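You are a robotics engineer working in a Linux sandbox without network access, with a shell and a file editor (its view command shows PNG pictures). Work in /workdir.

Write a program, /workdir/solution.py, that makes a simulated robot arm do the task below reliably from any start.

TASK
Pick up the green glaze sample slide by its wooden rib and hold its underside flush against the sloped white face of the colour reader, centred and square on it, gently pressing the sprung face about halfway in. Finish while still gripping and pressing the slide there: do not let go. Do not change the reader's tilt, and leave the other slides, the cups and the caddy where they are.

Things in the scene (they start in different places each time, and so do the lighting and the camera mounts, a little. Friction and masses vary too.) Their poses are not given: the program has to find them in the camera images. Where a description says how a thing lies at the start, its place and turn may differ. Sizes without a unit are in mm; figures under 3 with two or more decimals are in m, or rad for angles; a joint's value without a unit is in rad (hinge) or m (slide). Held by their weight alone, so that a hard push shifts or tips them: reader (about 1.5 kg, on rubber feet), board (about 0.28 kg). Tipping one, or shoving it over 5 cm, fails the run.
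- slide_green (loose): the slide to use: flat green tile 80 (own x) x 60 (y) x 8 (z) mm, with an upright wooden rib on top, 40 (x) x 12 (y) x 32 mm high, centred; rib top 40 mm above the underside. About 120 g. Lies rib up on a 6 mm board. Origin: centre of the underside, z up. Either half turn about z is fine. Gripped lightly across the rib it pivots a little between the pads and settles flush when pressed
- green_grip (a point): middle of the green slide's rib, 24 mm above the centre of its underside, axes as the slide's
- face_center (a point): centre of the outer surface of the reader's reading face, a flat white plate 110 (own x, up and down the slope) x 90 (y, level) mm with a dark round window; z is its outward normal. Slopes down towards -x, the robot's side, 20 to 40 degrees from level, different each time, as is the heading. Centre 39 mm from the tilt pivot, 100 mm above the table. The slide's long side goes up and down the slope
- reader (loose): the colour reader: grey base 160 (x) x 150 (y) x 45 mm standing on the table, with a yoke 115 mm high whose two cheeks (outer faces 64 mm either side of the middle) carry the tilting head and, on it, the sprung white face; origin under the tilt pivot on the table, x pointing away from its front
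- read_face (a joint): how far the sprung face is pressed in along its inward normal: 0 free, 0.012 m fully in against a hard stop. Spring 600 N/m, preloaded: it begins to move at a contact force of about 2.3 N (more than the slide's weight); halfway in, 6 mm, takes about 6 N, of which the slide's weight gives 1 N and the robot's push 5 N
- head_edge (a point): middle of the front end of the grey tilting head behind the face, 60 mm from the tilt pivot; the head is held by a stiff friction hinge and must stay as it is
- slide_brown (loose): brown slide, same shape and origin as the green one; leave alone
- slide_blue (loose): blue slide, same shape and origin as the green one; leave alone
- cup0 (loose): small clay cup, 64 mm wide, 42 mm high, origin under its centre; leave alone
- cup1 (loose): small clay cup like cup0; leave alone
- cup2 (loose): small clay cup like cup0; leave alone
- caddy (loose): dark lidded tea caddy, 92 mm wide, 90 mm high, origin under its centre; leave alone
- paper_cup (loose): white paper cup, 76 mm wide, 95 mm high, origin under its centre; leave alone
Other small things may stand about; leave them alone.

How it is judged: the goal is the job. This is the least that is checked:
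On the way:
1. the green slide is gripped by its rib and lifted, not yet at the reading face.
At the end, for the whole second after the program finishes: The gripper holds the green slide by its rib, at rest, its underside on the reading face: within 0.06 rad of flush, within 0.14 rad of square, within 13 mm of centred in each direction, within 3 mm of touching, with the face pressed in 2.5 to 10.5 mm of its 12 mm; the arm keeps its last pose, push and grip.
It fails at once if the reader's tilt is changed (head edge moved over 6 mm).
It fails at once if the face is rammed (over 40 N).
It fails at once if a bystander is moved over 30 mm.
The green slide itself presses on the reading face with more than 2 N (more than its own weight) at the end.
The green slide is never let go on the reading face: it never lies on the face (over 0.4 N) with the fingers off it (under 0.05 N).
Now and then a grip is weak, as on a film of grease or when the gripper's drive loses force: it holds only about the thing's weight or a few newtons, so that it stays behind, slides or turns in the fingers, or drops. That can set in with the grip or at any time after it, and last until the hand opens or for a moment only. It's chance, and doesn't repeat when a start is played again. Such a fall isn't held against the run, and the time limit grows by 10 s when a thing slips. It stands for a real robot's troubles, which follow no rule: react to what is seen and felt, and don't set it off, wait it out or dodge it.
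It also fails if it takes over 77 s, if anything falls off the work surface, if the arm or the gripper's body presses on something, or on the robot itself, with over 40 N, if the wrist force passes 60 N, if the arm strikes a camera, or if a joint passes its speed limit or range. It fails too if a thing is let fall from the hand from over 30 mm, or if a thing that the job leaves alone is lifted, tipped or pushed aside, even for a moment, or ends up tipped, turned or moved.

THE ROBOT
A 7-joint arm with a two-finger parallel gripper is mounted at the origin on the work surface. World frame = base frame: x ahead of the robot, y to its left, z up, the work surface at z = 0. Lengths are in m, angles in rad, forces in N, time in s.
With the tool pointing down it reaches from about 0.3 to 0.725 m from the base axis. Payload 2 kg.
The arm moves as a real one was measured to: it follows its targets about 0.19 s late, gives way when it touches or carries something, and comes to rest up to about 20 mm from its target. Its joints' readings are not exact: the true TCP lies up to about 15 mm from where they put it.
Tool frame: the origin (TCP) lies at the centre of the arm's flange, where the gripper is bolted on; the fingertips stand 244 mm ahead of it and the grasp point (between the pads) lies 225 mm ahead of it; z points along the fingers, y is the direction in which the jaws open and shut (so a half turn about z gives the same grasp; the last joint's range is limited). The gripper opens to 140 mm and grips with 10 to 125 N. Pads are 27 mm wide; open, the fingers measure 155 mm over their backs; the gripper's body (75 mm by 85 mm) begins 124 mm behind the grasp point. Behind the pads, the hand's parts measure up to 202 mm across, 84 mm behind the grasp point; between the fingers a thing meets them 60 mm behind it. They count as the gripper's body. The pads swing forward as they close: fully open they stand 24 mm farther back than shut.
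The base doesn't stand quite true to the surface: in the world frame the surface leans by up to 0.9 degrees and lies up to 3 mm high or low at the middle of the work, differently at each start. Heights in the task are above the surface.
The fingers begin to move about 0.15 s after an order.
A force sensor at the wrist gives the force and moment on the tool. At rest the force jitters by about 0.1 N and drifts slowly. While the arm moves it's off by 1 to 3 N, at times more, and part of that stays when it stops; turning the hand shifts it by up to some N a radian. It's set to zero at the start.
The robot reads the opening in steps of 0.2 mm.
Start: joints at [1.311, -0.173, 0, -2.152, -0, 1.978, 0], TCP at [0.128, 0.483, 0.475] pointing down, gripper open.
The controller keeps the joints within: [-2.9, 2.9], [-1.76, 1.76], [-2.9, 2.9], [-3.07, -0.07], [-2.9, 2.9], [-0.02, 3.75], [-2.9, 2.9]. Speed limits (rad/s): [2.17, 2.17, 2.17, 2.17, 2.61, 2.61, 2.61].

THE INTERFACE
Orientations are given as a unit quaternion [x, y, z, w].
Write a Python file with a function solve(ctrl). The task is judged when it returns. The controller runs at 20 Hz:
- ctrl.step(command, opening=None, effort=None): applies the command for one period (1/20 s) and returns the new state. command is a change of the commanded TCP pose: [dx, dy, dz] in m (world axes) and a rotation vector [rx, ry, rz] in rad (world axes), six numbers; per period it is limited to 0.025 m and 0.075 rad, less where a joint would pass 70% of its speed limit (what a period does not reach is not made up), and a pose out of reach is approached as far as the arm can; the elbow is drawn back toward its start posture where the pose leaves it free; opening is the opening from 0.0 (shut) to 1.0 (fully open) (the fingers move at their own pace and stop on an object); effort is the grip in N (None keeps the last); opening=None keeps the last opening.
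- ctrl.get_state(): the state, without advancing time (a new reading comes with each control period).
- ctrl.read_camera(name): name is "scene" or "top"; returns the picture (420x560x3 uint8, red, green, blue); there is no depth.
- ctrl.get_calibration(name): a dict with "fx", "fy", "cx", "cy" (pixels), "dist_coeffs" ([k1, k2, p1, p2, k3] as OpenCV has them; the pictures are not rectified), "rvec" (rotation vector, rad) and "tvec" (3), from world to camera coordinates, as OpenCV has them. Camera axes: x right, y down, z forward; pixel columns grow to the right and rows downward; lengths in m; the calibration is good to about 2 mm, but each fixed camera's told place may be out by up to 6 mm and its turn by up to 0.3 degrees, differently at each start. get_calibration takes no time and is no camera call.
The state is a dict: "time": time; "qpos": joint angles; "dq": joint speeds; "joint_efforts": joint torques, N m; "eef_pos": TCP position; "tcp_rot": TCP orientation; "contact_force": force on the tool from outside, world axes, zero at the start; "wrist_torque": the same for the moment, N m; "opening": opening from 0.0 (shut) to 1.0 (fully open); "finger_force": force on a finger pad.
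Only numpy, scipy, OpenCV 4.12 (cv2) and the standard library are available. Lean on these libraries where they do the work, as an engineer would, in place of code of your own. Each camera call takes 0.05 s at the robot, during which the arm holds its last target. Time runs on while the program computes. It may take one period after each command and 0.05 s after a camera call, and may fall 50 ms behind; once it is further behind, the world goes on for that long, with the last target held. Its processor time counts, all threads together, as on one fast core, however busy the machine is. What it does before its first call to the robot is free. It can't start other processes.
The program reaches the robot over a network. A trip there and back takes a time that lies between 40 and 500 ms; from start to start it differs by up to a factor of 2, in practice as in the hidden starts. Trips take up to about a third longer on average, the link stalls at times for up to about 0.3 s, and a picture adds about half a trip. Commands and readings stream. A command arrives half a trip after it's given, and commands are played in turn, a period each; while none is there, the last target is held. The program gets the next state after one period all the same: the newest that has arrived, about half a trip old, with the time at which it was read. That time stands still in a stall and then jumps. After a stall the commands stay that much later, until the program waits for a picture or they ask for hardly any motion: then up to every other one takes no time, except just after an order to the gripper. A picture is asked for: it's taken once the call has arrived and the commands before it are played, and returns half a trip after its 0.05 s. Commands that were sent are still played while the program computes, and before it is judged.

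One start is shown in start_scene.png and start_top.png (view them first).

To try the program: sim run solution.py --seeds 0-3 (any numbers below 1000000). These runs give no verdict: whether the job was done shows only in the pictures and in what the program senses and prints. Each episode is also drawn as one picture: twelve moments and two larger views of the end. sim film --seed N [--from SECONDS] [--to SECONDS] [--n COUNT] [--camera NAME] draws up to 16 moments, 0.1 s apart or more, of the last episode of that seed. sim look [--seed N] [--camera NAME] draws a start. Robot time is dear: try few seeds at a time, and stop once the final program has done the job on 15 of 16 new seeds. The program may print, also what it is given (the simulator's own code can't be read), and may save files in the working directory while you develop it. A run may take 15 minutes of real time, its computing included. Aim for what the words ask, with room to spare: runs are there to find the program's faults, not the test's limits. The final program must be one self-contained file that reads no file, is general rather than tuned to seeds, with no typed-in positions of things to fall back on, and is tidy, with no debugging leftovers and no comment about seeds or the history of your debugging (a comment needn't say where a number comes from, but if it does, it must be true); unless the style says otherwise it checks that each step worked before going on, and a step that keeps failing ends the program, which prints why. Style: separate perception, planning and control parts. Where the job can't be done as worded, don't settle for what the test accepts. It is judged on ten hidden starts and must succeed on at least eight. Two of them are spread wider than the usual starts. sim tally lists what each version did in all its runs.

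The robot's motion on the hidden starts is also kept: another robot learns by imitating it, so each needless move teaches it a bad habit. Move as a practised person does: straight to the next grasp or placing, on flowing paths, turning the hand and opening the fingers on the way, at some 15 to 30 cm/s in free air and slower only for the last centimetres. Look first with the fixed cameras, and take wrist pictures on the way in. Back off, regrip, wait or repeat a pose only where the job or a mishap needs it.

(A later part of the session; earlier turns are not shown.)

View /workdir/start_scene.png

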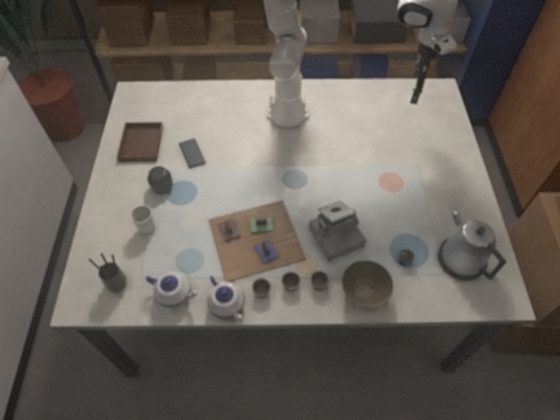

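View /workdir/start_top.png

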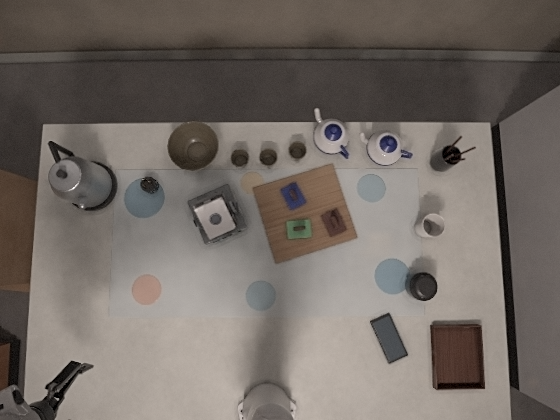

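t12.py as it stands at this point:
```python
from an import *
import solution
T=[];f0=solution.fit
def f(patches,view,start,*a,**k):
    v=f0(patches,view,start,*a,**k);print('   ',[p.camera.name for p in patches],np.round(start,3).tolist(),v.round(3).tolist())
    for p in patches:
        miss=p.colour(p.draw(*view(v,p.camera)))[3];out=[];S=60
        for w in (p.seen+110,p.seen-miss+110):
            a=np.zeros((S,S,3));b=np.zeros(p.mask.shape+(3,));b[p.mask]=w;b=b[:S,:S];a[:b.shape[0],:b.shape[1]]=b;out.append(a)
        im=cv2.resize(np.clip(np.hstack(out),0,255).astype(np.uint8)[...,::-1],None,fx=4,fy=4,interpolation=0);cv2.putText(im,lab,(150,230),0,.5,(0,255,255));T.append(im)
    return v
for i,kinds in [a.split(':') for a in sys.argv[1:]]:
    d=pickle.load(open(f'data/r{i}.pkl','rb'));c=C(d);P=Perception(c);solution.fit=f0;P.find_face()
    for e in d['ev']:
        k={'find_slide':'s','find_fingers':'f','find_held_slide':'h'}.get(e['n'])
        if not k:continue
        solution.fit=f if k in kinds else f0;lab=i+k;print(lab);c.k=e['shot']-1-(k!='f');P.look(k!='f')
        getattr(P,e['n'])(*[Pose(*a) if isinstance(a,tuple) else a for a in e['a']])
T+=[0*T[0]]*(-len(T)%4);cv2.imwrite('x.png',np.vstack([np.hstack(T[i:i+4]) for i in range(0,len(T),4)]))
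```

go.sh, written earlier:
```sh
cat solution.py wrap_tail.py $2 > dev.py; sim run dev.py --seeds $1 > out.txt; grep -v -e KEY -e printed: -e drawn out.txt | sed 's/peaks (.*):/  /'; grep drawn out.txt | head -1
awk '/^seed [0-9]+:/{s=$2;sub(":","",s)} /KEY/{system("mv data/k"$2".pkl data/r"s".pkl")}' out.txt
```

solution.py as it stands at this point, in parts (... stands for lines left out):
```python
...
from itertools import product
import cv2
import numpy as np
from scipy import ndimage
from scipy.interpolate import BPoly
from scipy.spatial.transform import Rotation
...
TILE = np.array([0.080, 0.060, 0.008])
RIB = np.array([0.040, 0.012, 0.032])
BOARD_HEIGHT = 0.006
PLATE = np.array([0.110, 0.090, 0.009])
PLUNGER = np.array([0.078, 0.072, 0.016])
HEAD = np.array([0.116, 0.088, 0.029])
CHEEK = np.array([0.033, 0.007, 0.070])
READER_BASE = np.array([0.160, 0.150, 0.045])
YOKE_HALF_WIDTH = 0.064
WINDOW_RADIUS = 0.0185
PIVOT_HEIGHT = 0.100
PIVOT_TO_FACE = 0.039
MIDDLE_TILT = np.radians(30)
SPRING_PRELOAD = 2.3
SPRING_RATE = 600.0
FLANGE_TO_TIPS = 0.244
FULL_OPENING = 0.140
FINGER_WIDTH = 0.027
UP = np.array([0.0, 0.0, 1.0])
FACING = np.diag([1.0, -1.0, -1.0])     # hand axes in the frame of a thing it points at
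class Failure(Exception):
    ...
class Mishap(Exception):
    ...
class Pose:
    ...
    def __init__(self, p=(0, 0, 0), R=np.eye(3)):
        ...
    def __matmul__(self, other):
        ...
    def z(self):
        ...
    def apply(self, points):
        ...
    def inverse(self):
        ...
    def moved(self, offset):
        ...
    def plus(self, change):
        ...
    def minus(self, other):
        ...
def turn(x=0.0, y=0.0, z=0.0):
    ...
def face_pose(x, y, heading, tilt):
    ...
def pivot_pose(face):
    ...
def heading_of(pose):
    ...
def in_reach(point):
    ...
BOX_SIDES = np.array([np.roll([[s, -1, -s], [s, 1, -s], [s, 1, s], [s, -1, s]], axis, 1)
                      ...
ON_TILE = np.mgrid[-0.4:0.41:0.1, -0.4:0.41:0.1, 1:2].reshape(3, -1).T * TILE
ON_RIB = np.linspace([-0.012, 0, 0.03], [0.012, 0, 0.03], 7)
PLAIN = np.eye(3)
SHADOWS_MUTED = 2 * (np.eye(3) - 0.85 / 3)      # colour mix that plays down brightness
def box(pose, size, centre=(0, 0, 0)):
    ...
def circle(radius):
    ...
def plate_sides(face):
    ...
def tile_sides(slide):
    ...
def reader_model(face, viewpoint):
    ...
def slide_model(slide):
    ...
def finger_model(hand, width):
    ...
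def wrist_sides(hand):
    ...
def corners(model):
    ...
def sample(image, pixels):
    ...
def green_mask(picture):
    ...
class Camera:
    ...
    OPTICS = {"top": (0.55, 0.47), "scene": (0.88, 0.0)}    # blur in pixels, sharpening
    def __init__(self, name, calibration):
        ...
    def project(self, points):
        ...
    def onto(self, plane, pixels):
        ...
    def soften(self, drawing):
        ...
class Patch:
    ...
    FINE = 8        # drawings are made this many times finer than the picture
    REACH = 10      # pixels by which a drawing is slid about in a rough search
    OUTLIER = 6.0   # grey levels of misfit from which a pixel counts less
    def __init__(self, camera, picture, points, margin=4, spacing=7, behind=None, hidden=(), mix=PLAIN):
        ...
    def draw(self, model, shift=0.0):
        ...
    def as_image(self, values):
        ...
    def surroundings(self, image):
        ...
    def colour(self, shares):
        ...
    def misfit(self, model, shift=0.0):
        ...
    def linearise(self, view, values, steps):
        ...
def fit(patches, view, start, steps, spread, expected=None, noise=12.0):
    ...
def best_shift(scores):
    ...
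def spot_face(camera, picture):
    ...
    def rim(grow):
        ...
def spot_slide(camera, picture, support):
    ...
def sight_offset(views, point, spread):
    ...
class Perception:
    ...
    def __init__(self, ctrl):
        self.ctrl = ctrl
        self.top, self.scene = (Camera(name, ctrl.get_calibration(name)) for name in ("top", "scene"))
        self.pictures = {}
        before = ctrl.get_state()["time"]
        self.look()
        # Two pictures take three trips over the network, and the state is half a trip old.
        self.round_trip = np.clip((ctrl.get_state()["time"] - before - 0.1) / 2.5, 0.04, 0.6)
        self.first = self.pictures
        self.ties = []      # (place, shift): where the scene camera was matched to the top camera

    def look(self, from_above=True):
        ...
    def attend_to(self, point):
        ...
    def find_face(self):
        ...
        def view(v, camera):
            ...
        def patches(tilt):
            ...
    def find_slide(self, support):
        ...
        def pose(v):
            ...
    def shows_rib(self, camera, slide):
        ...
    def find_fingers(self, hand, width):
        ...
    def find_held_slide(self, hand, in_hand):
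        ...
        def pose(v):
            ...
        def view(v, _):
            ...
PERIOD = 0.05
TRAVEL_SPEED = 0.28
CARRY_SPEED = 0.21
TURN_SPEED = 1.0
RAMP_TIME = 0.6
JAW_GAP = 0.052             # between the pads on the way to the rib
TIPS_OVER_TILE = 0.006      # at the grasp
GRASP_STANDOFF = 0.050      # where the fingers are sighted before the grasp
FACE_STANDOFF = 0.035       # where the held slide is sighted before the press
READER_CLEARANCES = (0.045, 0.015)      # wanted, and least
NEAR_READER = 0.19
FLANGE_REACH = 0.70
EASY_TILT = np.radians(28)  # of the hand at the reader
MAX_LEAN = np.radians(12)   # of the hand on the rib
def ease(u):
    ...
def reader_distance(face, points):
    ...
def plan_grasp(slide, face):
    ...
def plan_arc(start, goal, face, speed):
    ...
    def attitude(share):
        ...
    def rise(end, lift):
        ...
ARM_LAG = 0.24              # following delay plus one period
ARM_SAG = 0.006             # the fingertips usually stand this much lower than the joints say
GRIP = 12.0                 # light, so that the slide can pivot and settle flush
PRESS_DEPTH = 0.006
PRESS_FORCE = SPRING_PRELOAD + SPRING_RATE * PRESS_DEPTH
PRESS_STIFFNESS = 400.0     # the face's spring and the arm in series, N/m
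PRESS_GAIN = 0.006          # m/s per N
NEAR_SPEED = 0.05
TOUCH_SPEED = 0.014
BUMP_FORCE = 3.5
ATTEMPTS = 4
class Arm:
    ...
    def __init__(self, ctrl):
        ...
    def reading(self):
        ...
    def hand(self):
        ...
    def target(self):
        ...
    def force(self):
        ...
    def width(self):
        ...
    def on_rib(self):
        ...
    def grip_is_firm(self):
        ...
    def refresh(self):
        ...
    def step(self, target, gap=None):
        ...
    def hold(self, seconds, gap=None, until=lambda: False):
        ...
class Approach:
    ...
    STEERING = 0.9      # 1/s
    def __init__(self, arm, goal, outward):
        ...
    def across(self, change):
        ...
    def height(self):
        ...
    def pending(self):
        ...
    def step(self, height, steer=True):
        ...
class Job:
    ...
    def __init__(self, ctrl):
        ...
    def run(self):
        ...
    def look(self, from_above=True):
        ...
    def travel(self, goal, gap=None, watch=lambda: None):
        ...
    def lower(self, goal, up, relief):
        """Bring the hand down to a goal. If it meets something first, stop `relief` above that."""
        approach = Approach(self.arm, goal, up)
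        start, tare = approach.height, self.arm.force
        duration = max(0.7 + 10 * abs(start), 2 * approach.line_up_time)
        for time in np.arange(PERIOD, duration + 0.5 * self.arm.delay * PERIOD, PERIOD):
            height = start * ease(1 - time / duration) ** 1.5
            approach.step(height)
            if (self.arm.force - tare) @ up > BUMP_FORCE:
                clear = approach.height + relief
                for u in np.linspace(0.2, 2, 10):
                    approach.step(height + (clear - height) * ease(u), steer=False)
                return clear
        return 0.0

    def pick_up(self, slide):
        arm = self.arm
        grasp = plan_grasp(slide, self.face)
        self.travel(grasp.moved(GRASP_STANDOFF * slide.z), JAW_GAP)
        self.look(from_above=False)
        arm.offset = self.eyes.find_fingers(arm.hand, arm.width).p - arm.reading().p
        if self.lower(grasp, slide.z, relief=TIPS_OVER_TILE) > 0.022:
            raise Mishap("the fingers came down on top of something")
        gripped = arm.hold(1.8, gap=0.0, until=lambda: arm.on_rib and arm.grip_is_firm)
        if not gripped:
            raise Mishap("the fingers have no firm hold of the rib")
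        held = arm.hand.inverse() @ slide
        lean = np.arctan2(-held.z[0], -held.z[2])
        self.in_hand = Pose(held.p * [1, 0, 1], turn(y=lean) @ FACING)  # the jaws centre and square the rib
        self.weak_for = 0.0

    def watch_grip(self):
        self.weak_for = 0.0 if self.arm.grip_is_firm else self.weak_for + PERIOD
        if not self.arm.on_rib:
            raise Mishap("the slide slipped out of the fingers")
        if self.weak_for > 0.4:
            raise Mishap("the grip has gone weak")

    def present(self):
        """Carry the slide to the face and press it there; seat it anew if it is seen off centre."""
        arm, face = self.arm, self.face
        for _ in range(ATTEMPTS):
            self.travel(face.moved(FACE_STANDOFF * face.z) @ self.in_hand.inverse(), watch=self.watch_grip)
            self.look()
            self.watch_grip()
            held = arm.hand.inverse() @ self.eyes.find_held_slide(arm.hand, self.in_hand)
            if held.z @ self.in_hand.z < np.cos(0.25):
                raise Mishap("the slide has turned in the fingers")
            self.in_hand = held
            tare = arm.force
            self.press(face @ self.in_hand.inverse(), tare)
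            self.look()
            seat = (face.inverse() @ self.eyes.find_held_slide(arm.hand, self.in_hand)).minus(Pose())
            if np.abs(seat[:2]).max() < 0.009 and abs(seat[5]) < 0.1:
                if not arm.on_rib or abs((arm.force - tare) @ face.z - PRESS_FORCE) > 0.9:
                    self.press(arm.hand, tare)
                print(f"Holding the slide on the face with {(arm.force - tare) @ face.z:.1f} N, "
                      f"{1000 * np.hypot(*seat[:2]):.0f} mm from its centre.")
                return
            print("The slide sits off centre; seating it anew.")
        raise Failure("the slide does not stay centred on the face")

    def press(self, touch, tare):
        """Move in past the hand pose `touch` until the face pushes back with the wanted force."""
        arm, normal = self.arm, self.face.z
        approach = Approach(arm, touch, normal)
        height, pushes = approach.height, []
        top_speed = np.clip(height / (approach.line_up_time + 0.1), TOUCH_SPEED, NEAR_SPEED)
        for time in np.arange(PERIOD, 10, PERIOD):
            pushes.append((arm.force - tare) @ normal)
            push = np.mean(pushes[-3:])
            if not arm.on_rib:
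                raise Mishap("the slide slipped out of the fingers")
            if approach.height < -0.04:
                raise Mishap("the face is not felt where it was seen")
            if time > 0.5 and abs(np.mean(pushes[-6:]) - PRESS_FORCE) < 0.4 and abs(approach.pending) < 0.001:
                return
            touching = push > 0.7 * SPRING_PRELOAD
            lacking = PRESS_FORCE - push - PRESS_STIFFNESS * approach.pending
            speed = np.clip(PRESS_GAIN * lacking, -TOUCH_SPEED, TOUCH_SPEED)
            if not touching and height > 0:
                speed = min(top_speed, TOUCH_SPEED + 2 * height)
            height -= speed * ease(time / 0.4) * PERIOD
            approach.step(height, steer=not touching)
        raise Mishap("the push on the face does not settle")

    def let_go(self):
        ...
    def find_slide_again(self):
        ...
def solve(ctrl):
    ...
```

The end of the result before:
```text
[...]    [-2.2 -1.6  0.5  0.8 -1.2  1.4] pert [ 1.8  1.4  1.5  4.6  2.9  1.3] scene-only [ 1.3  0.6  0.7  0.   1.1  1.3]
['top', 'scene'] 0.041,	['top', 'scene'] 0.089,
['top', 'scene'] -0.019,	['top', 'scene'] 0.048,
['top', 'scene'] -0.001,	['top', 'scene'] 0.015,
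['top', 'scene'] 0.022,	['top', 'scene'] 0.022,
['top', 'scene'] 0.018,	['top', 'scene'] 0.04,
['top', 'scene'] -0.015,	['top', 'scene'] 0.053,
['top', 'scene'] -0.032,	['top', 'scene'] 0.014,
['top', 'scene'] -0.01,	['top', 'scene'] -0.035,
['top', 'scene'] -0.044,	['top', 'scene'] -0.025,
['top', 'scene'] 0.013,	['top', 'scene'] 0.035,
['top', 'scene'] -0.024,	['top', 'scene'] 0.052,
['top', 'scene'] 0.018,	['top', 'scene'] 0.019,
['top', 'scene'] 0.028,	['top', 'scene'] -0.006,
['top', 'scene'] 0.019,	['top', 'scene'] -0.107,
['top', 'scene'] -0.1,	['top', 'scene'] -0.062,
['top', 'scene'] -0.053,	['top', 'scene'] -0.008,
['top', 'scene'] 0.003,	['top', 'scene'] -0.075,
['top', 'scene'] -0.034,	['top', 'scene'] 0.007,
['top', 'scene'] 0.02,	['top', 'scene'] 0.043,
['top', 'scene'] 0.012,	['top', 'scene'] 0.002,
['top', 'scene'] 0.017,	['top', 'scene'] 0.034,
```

```bash
cd /workdir; export OPENBLAS_NUM_THREADS=1; python3 - <<'E'
s=open('solution.py').read()
def rep(a,b):
    global s
    assert s.count(a)==1,(a,s.count(a));s=s.replace(a,b)
rep('''    def watch_grip(self):
        self.weak_for = 0.0 if self.arm.grip_is_firm else self.weak_for + PERIOD
        if not self.arm.on_rib:
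            raise Mishap("the slide slipped out of the fingers")
''','''    def check_held(self):
        if not self.arm.on_rib:
            raise Mishap("the slide slipped out of the fingers")

    def watch_grip(self):
        self.check_held()
        self.weak_for = 0.0 if self.arm.grip_is_firm else self.weak_for + PERIOD
''')
rep('''            if not arm.on_rib:
                raise Mishap("the slide slipped out of the fingers")
''','''            self.check_held()
''')
rep("if not arm.on_rib or abs(","if abs(")
rep("            self.look()\n            seat","            self.look()\n            self.check_held()\n            seat")
rep('''If it meets something first, stop `relief` above that."""''','''If it meets something first, stop `relief` above that.

        Returns how far above the goal it stopped.
        """''')
rep("    def pick_up(self, slide):\n",'''    def pick_up(self, slide):
        """Sight the fingers above the rib, come down on it and grip it."""
''')
open('solution.py','w').write(s)
E
awk 'length>120' solution.py; wc -l solution.py; sed -n '/^class Perception/,/^# Control/p' solution.py; bash go.sh 200-207; python3 an.py $(seq 200 207)
```

View /workdir/z.png

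```text
901 solution.py
class Perception:
    """Finds the face, the slide and the fingers, all in the world as the top camera sees it."""

    def __init__(self, ctrl):
        self.ctrl = ctrl
        self.top, self.scene = (Camera(name, ctrl.get_calibration(name)) for name in ("top", "scene"))
        self.pictures = {}
        before = ctrl.get_state()["time"]
        self.look()
        # Two pictures take three trips over the network, and the state is half a trip old.
        self.round_trip = np.clip((ctrl.get_state()["time"] - before - 0.1) / 2.5, 0.04, 0.6)
        self.first = self.pictures
        self.ties = []      # (place, shift): where the scene camera was matched to the top camera

    def look(self, from_above=True):
        """Take the pictures that the find methods work on."""
        cameras = (self.top, self.scene) if from_above else (self.scene,)
        self.pictures = {camera: np.float32(self.ctrl.read_camera(camera.name)) for camera in cameras}

    def attend_to(self, point):
        self.scene.shift = min(self.ties, key=lambda tie: np.linalg.norm(tie[0] - point))[1]

    def find_face(self):
        """The pose of the reading face. The scene camera sees it at a slant, which tells its tilt."""
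        x, y, heading = spot_face(self.top, self.pictures[self.top])
        grey = self.pictures[self.scene][..., 0]
        window = cv2.blur(np.minimum(*(cv2.morphologyEx(grey, cv2.MORPH_BLACKHAT, np.ones(shape))
                                       for shape in ((1, 17), (11, 1)))), (7, 3))
        middle = self.scene.project(face_pose(x, y, heading, MIDDLE_TILT).p)
        shift = best_shift(cv2.getRectSubPix(window, (15, 15), tuple(middle)))

        def view(v, camera):
            return reader_model(face_pose(*v[:4]), camera.centre), v[4:] * (camera is self.scene)

        def patches(tilt):
            return [Patch(camera, picture, plate_sides(face_pose(x, y, heading, tilt)))
                    for camera, picture in self.pictures.items()]

        self.scene.shift = shift
        wide = patches(MIDDLE_TILT)
        start = min((np.array([x, y, heading, tilt, 0, 0]) for tilt in np.radians(np.arange(16, 46, 4))),
                    key=lambda v: sum(patch.misfit(*view(v, patch.camera)) for patch in wide))
        v = fit(patches(start[3]), view, start, steps=[0.001, 0.001, 0.02, 0.02, 0.3, 0.3],
                spread=[0.02, 0.02, 0.5, 0.3, 4, 4])
        face = face_pose(*v[:4])
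        self.ties.append((face.p, shift + v[4:]))
        return face

    def find_slide(self, support):
        """The pose of the slide lying rib up on a support plane, or None if it is not seen so."""
        spotted = {camera: spot_slide(camera, picture, support) for camera, picture in self.pictures.items()}
        cameras = [camera for camera in spotted if spotted[camera]]
        if not cameras:
            return None
        start = spotted[cameras[0]]
        cameras = [c for c in cameras if np.linalg.norm(np.subtract(spotted[c], start)[:2]) < 0.03]
        both = len(cameras) == 2

        def pose(v):
            return support @ Pose([v[0], v[1], 0], turn(z=v[2]))

        self.attend_to(pose(start).p)
        patches = [Patch(camera, self.pictures[camera], corners(slide_model(pose(start))), spacing=12,
                         mix=SHADOWS_MUTED) for camera in cameras]
        v = fit(patches, lambda v, camera: (slide_model(pose(v)), v[3:] * (both and camera is self.scene)),
                [*start, 0, 0], steps=[0.001, 0.001, 0.03, 0.3, 0.3], spread=[0.02, 0.02, 0.5, 2, 2])
        if both and self.pictures is self.first:
            self.ties.append((pose(v).p, self.scene.shift + v[3:]))
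        return pose(v) if any(self.shows_rib(camera, pose(v)) for camera in cameras) else None

    def shows_rib(self, camera, slide):
        greenness = self.pictures[camera] @ np.float32([-0.5, 1, -0.5])
        rib, tile = (np.median(sample(greenness, camera.project(slide.apply(points))))
                     for points in (ON_RIB, ON_TILE))
        return rib < 0.8 * tile

    def find_fingers(self, hand, width):
        """The pose of the open hand, expected near `hand`. From above, the arm hides it."""
        camera, picture, behind = self.scene, self.pictures[self.scene], self.first[self.scene]
        self.attend_to(hand.p)
        fingers, spread = finger_model(hand, width), [0.008, 0.010, 0.004]
        region = np.array(box(hand, [0.04, width + 0.05, 0.08], [0, 0, -0.04]))

        search = Patch(camera, picture, region, margin=5, hidden=wrist_sides(hand))
        drawing = search.as_image(search.draw(fingers)[:, 1])
        now, before = search.surroundings(picture.max(2)), search.surroundings(behind.max(2))
        contrast = np.maximum(before - np.percentile(now, 8), 0)
        darkened = np.float32(np.clip((before - now) * contrast / (contrast ** 2 + 50), 0, 1) ** 2)
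        likeness = cv2.matchTemplate(darkened, drawing, cv2.TM_CCOEFF_NORMED, mask=search.as_image(1))
        likeness = np.nan_to_num(likeness, posinf=0, neginf=0)
        if likeness.max() < 0.3:
            raise Mishap("the fingers are not to be seen over the slide")
        start = best_shift(likeness)

        move = sight_offset([(camera, start)], hand.p, spread)
        patch = Patch(camera, picture, region + move, spacing=9, behind=behind, hidden=wrist_sides(hand.moved(move)))
        shift = fit([patch], lambda v, _: (fingers, v), start, steps=[0.4, 0.4], spread=[3, 3])
        return hand.moved(sight_offset([(camera, shift)], hand.p, spread))

    def find_held_slide(self, hand, in_hand):
        """The pose of the slide in the fingers near the face, expected near hand @ in_hand."""
        self.attend_to(hand.p)
        pads = Pose([0, 0, -0.013])

        def pose(v):
            return hand.moved(v[:3]) @ pads @ Pose(R=turn(*v[3:])) @ pads.inverse() @ in_hand

        def view(v, _):
            return slide_model(pose(v)) + finger_model(hand.moved(v[:3]), RIB[1]), 0.0

        expected = pose(np.zeros(6))
        shifts = []
        for camera, picture in self.pictures.items():
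            search = Patch(camera, picture, tile_sides(expected), margin=6, hidden=wrist_sides(hand))
            tile = search.as_image(search.draw(*view(np.zeros(6), camera))[:, 1:3].sum(1))
            green = search.surroundings(green_mask(picture))
            if min(green.sum(), tile.sum()) > 20:
                outline = tile - 0.8 * cv2.GaussianBlur(tile, (0, 0), 3)
                shifts.append((camera, best_shift(cv2.matchTemplate(green, outline, cv2.TM_CCORR))))
        if not shifts:
            raise Mishap("the slide is not to be seen in the fingers")
        start = np.r_[sight_offset(shifts, expected.p, [0.005] * 3), 0, 0, 0]
        patches = [Patch(camera, self.pictures[camera], tile_sides(pose(start)), margin=5, spacing=12,
                         behind=self.first[camera], hidden=wrist_sides(hand.moved(start[:3])), mix=SHADOWS_MUTED)
                   for camera, _ in shifts]
        v = fit(patches, view, start, steps=[0.0015] * 3 + [0.04] * 3,
                spread=[0.007] * 3 + [0.02, 0.2, 0.03], expected=np.zeros(6), noise=30.0)
        v[4] *= v[4] ** 4 / (v[4] ** 4 + 0.08 ** 4)     # a slight pivot is more likely noise than slip
        return pose(v)


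# ======================================================================================
# Planning
# ======================================================================================

PERIOD = 0.05
TRAVEL_SPEED = 0.28
CARRY_SPEED = 0.21
TURN_SPEED = 1.0
RAMP_TIME = 0.6
JAW_GAP = 0.052             # between the pads on the way to the rib
TIPS_OVER_TILE = 0.006      # at the grasp
GRASP_STANDOFF = 0.050      # where the fingers are sighted before the grasp
FACE_STANDOFF = 0.035       # where the held slide is sighted before the press
READER_CLEARANCES = (0.045, 0.015)      # wanted, and least
NEAR_READER = 0.19
FLANGE_REACH = 0.70
EASY_TILT = np.radians(28)  # of the hand at the reader
MAX_LEAN = np.radians(12)   # of the hand on the rib


def ease(u):
    u = np.clip(u, 0, 1)
    return u * u * (3 - 2 * u)


def reader_distance(face, points):
    """How far points are from the boxes that hold the reader's head, yoke and base."""
    pivot = pivot_pose(face)
    boxes = [(face, [0, 0, -0.03], [0.060, 0.050, 0.030]),
             (pivot, [0, 0, -0.02], [0.020, YOKE_HALF_WIDTH + 0.012, 0.035]),
             (pivot, [0, 0, READER_BASE[2] / 2 - PIVOT_HEIGHT], READER_BASE / 2)]
    return np.min([np.linalg.norm(np.maximum(np.abs(frame.inverse().apply(points) - centre) - half, 0), axis=-1)
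                   for frame, centre, half in boxes], axis=0)


def plan_grasp(slide, face):
    """The hand pose on the rib: of the two half turns, the one that leaves the least turn to the face.

    For a steep face the hand leans along the rib, so that it need not tilt so far at the reader,
    where the wrist would straighten out and the elbow fold up.
    """
    grasps = [slide @ Pose([0, 0, TILE[2] + TIPS_OVER_TILE], turn(z=angle) @ FACING) for angle in (0, np.pi)]
    bearing = np.arctan2(slide.p[1], slide.p[0])
    within_wrist_range = [g for g in grasps if np.cos(heading_of(g) - bearing) > np.cos(2.5)]
    grasp = max(within_wrist_range, key=lambda g: np.cos(heading_of(g) - heading_of(face)))
    spare_reach = FLANGE_REACH - np.hypot(*slide.p[:2])
    outward = max(np.cos(heading_of(grasp) - bearing), 0.2)
    lean = min(np.arccos(face.z[2]) - EASY_TILT, spare_reach / (outward * FLANGE_TO_TIPS))
    lean = np.clip(lean, 0, MAX_LEAN) * (np.linalg.norm((slide.p - face.p)[:2]) > NEAR_READER)
    grasp = grasp @ Pose([0, 0, -lean * FINGER_WIDTH / 2], turn(y=-lean))
    if reader_distance(face, corners(finger_model(grasp, JAW_GAP))).min() < 0.01:
        raise Failure("the slide lies too close to the reader to be gripped")
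    return grasp


def plan_arc(start, goal, face, speed):
    """Hand poses, one a period, that rise, pass clear of the reader, and come down on the goal."""
    rotation = goal.minus(start)[3:]
    load = np.mgrid[-0.5:0.6:0.5, -0.5:0.6:0.5, 2:3].reshape(3, -1).T * TILE
    lead = min(0.06, np.linalg.norm((goal.p - start.p)[:2]) / 2)

    def attitude(share):
        return turn(*rotation * ease(share)) @ start.R

    def rise(end, lift):
        """Bezier knots from one end up to the travel height; a higher arc also swings wider."""
        climb = max(start.p[2], goal.p[2]) + lift - end[2]
        away = (end - face.p) * [1, 1, 0]
        wide = 0.3 * lift * away / (np.linalg.norm(away) + 0.05) * (np.linalg.norm(away) < NEAR_READER)
        return [end, end + min(lead, climb + 0.02) * UP, end + climb * UP + wide]

    for clearance, lift in product(READER_CLEARANCES, np.arange(0, 0.3, 0.02)):
        knots = rise(start.p, lift) + rise(goal.p, lift)[::-1]
        points = BPoly(np.array(knots)[:, None], [0, 1])(np.linspace(0, 1, 101))
        length = np.r_[0, np.cumsum(np.linalg.norm(np.diff(points, axis=0), axis=1) + 1e-9)]
        along = length[::4]
        gaps = reader_distance(face, [Pose(p, attitude(s / length[-1])).apply(load)
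                                      for p, s in zip(points[::4], along)]).min(1)
        # An end may lie close to the reader; the clearance must then grow away from that end.
        needed = np.min([0.9 * gap + 0.3 * np.maximum(away - 0.04, 0)
                         for gap, away in ((gaps[0], along), (gaps[-1], length[-1] - along))], axis=0)
        if np.all(gaps >= np.minimum(needed, clearance)):
            break
    else:
        raise Failure("there is no clear way past the reader")

    duration = RAMP_TIME + max(length[-1] / speed, 1.5 * np.linalg.norm(rotation) / TURN_SPEED)
    times = np.arange(PERIOD / 2, duration, PERIOD)
    shares = np.cumsum(ease(times / RAMP_TIME) * ease((duration - times) / RAMP_TIME))
    return [Pose([np.interp(share * length[-1], length, axis) for axis in points.T], attitude(share))
            for share in shares / shares[-1]]


# ======================================================================================
# Control
seed 200: ran (18.63 s, 0.63 s of it while the program computed)
     {'wrist_N': 4.83, 'joint_speed': 0.29}
    Holding the slide on the face with 5.8 N, 1 mm from its centre.
seed 201: ran (18.99 s, 0.76 s of it while the program computed)
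     {'wrist_N': 4.81, 'joint_speed': 0.36}
    Holding the slide on the face with 5.7 N, 2 mm from its centre.
seed 202: ran (17.47 s, 0.57 s of it while the program computed)
     {'wrist_N': 5.75, 'joint_speed': 0.34}
    Holding the slide on the face with 6.1 N, 6 mm from its centre.
seed 203: ran (28.87 s, 0.62 s of it while the program computed)
     {'wrist_N': 5.38, 'joint_speed': 0.41}
    Gripping afresh: the slide slipped out of the fingers.
    Holding the slide on the face with 6.3 N, 5 mm from its centre.
seed 204: ran (18.87 s, 0.46 s of it while the program computed)
     {'wrist_N': 5.33, 'joint_speed': 0.36}
    Holding the slide on the face with 5.6 N, 2 mm from its centre.
seed 205: ran (19.72 s, 0.7 s of it while the program computed)
     {'wrist_N': 5.18, 'joint_speed': 0.41}
    Holding the slide on the face with 5.9 N, 2 mm from its centre.
seed 206: ran (19.96 s, 0.84 s of it while the program computed)
     {'wrist_N': 5.24, 'joint_speed': 0.44}
    Holding the slide on the face with 6.2 N, 6 mm from its centre.
seed 207: ran (20.45 s, 0.5 s of it while the program computed)
     {'wrist_N': 4.58, 'joint_speed': 0.41}
    Holding the slide on the face with 6.0 N, 6 mm from its centre.
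8 run
seed 200 drawn, picture: /workdir/pics/film_81_200.png
200: T=17.2 face [ 507.5  360.7] tilt 26.4 hd 1 off [-11.1   0.4  -4. ] inhand [-1.2  0.5 17.5] bump 0.0 tipsover 8.0
     hover [-14.2 -10.4  26.3 -10.   24.3  16.9] end [-1.2 -0.5 -7.5  2.1 -4.3  7.7] kin [  1.1   1.1 -10.2   0.3  -3.6  -0.3] F [-0.4 -1.3  5.7] travel 6.2 cop [-88.9  -1.6]
201: T=17.5 face [ 521.5  176.4] tilt 23.5 hd 27 off [-11.1  10.3  -4. ] inhand [-0.2 -4.7 16.5] bump 0.0 tipsover 6.6
     hover [-13.8  -3.8  25.8   4.7  14.5   3.4] end [-2.1 -0.3 -8.7 -0.3 -2.4 -3. ] kin [ 0.6 -0.6 -6.4  0.2 -2.6 -1.9] F [-1.   0.3  5.7] travel 6.5 cop [-62.7 -28.8]
202: T=16.0 face [ 437.7  292.1] tilt 34.8 hd 3 off [-5.   7.3 -5.1] inhand [  0.7   1.   18.8] bump 0.0 tipsover 5.8
     hover [-12.1 -13.4  32.4 -14.7  14.2   6.5] end [ 5.2 -3.1 -6.4 -0.1 -7.6  5.5] kin [ 3.2  0.5 -6.9  0.7 -7.5 -0.1] F [-1.3 -1.   5.9] travel 6.7 cop [-61.9  18.8]
203: T=27.4 face [ 507.4  185.6] tilt 24.3 hd 25 off [-7.3 14.5 -5. ] inhand [ 0.1 -1.8 17.9] bump 0.0 tipsover 1.8
     hover [-13.   -4.6  38.4   6.5  28.9  16.8] end [-4.7  1.2 -9.4  6.2 -2.  -0.4] kin [-1.7  1.  -6.9  0.7 -2.8 -3.7] F [-0.9  0.7  6.1] travel 7.0 cop [-84.5 -17.5]
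204: T=17.3 face [ 568.   200.6] tilt 32.8 hd 17 off [-3.4  1.5 -5.4] inhand [  1.5   0.1  16.7] bump 0.0 tipsover 4.9
     hover [-21.6  -3.4  29.7  -3.2  19.8  12.1] end [ -1.5   0.4 -10.1   2.8  30.4  -1.4] kin [ 0.5  0.3 -7.4 -0.3 -0.3 -1.3] F [-1.1  0.5  5.5] travel 6.3 cop [-40.7 -39.3]
205: T=18.2 face [ 501.5  200.7] tilt 28.7 hd 6 off [-6.9 12.4 -5. ] inhand [-3.4  1.3 17.8] bump 0.0 tipsover 3.9
     hover [-12.  -10.8  31.8  -9.9  18.8  15.8] end [ -1.2  -1.8 -10.5  -3.9  -3.8   4.3] kin [ 1.7 -2.1 -6.  -5.7 -4.8 -0.5] F [-1.8 -0.6  5.8] travel 5.5 cop [-34.5  11.6]
206: T=18.5 face [ 526.9  231.2] tilt 27.7 hd 21 off [-11.4   5.5  -4.1] inhand [-3.3 -2.4 17.7] bump 0.0 tipsover 7.3
     hover [-11.8  -4.3  28.6   5.   98.5  14. ] end [ -4.2  -4.5 -11.4  -9.   17.6  -0. ] kin [  0.4  -2.  -12.5  -9.  -14.1   0.2] F [-0.3  0.   6.3] travel 10.1 cop [-62.9   7.7]
207: T=19.0 face [ 423.9  304. ] tilt 29.0 hd 2 off [-5.1  9.  -5.3] inhand [-3.   1.6 18.6] bump 0.0 tipsover 2.2
     hover [-15.3 -17.   35.8 -18.3  13.9  16.5] end [  5.6  -0.   -6.1   5.4 -15.   -2.5] kin [  7.6   1.3  -6.2   7.2 -15.   -3.9] F [-0.7 -0.6  6.1] travel 6.1 cop [  1.5 -58.5]
```

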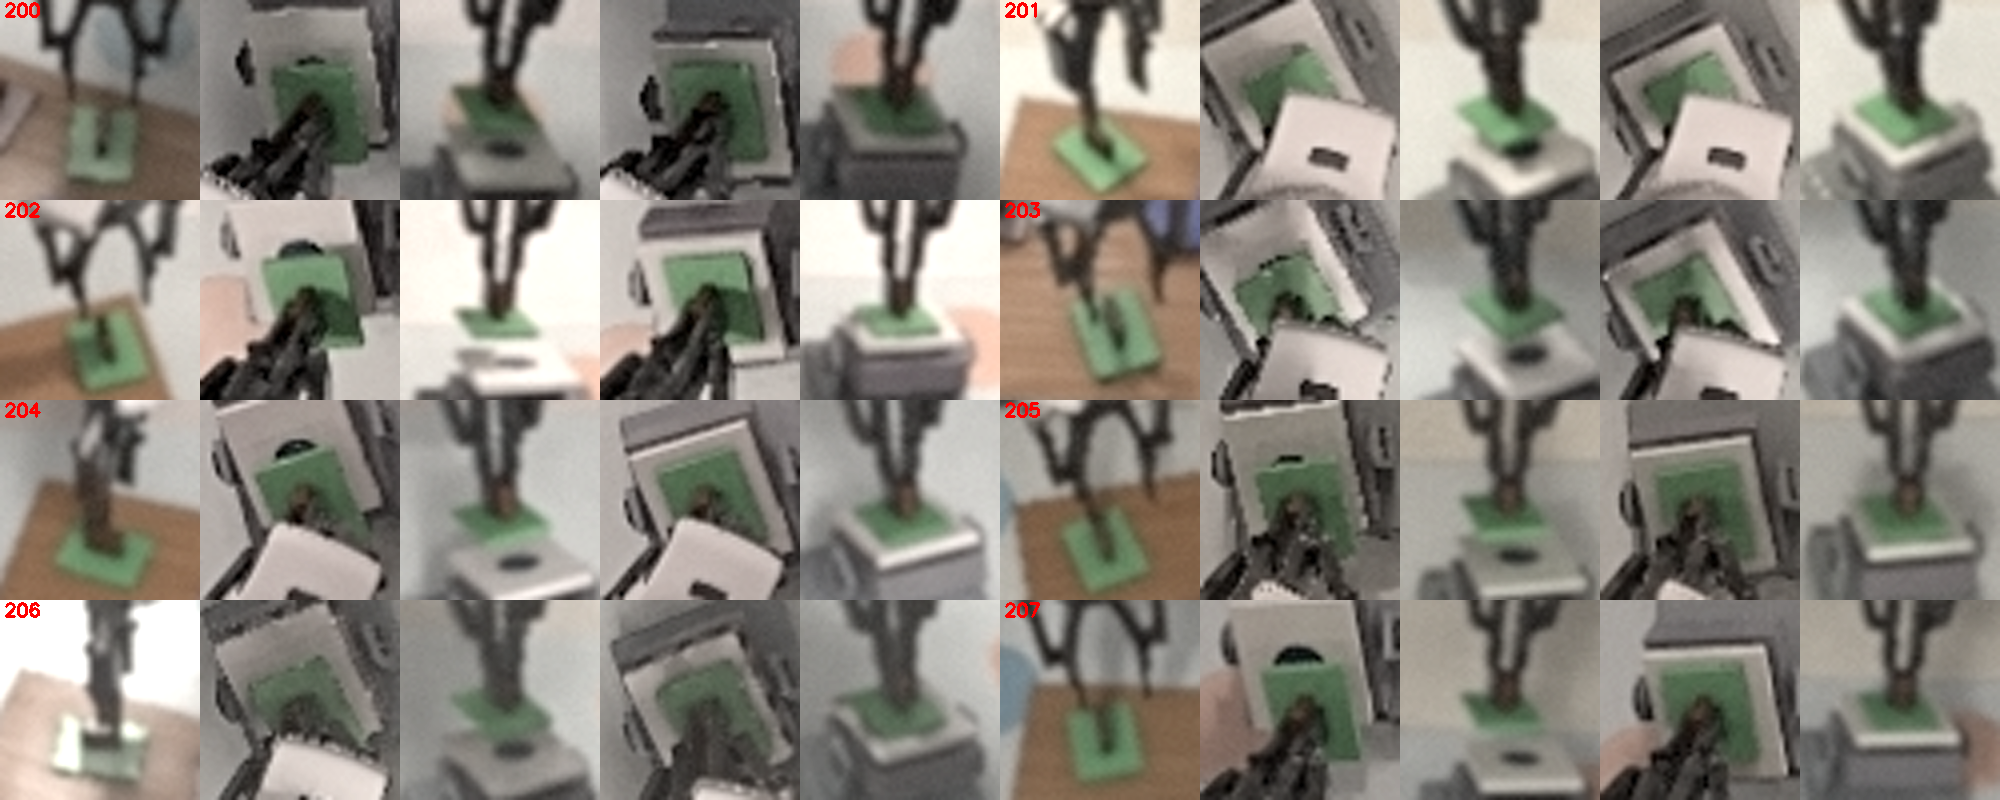

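```bash
cd /workdir; export OPENBLAS_NUM_THREADS=1; cp data/r206.pkl data/r206a.pkl; bash go.sh 206; python3 an.py 206a 206; python3 t12.py 206a:h 206:h 14:h
```

View /workdir/x.png

```text
seed 206: ran (19.82 s, 0.8 s of it while the program computed)
     {'wrist_N': 5.25, 'joint_speed': 0.44}
    Holding the slide on the face with 6.2 N, 6 mm from its centre.
1 run
seed 206 drawn, picture: /workdir/pics/film_82_206.png
206a: T=18.5 face [ 526.9  231.2] tilt 27.7 hd 21 off [-11.4   5.5  -4.1] inhand [-3.3 -2.4 17.7] bump 0.0 tipsover 7.3
     hover [-11.8  -4.3  28.6   5.   98.5  14. ] end [ -4.2  -4.5 -11.4  -9.   17.6  -0. ] kin [  0.4  -2.  -12.5  -9.  -14.1   0.2] F [-0.3  0.   6.3] travel 10.1 cop [-62.9   7.7]
206: T=18.4 face [ 526.9  231.2] tilt 27.7 hd 21 off [-11.    5.6  -4.1] inhand [-3.1 -2.5 17.8] bump 0.0 tipsover 7.6
     hover [-11.9  -4.1  28.6   5.5  90.9  15.1] end [ -4.7  -4.4 -11.4  -9.5  21.8   0.1] kin [ -0.   -1.9 -12.6  -8.2 -12.8   0. ] F [-0.3  0.   6.1] travel 9.7 cop [-67.6   8. ]
206as
206af
206ah
    ['top', 'scene'] [-0.002, -0.004, -0.003, 0.0, 0.0, 0.0] [0.001, -0.004, -0.007, -0.003, -0.106, -0.003]
206ah
    ['top', 'scene'] [-0.006, -0.002, 0.003, 0.0, 0.0, 0.0] [-0.002, -0.003, -0.002, -0.0, -0.074, 0.0]
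206s
206f
206h
    ['top', 'scene'] [-0.002, -0.004, -0.003, 0.0, 0.0, 0.0] [0.001, -0.004, -0.007, -0.003, -0.1, -0.004]
206h
    ['top', 'scene'] [-0.006, -0.002, 0.003, 0.0, 0.0, 0.0] [-0.002, -0.003, -0.002, -0.001, -0.076, -0.0]
14s
14f
14h
    ['top', 'scene'] [-0.005, -0.006, -0.002, 0.0, 0.0, 0.0] [-0.005, -0.005, -0.004, -0.003, -0.053, -0.005]
14h
    ['top', 'scene'] [-0.002, -0.001, -0.002, 0.0, 0.0, 0.0] [-0.001, -0.001, -0.002, 0.001, -0.008, 0.001]
```

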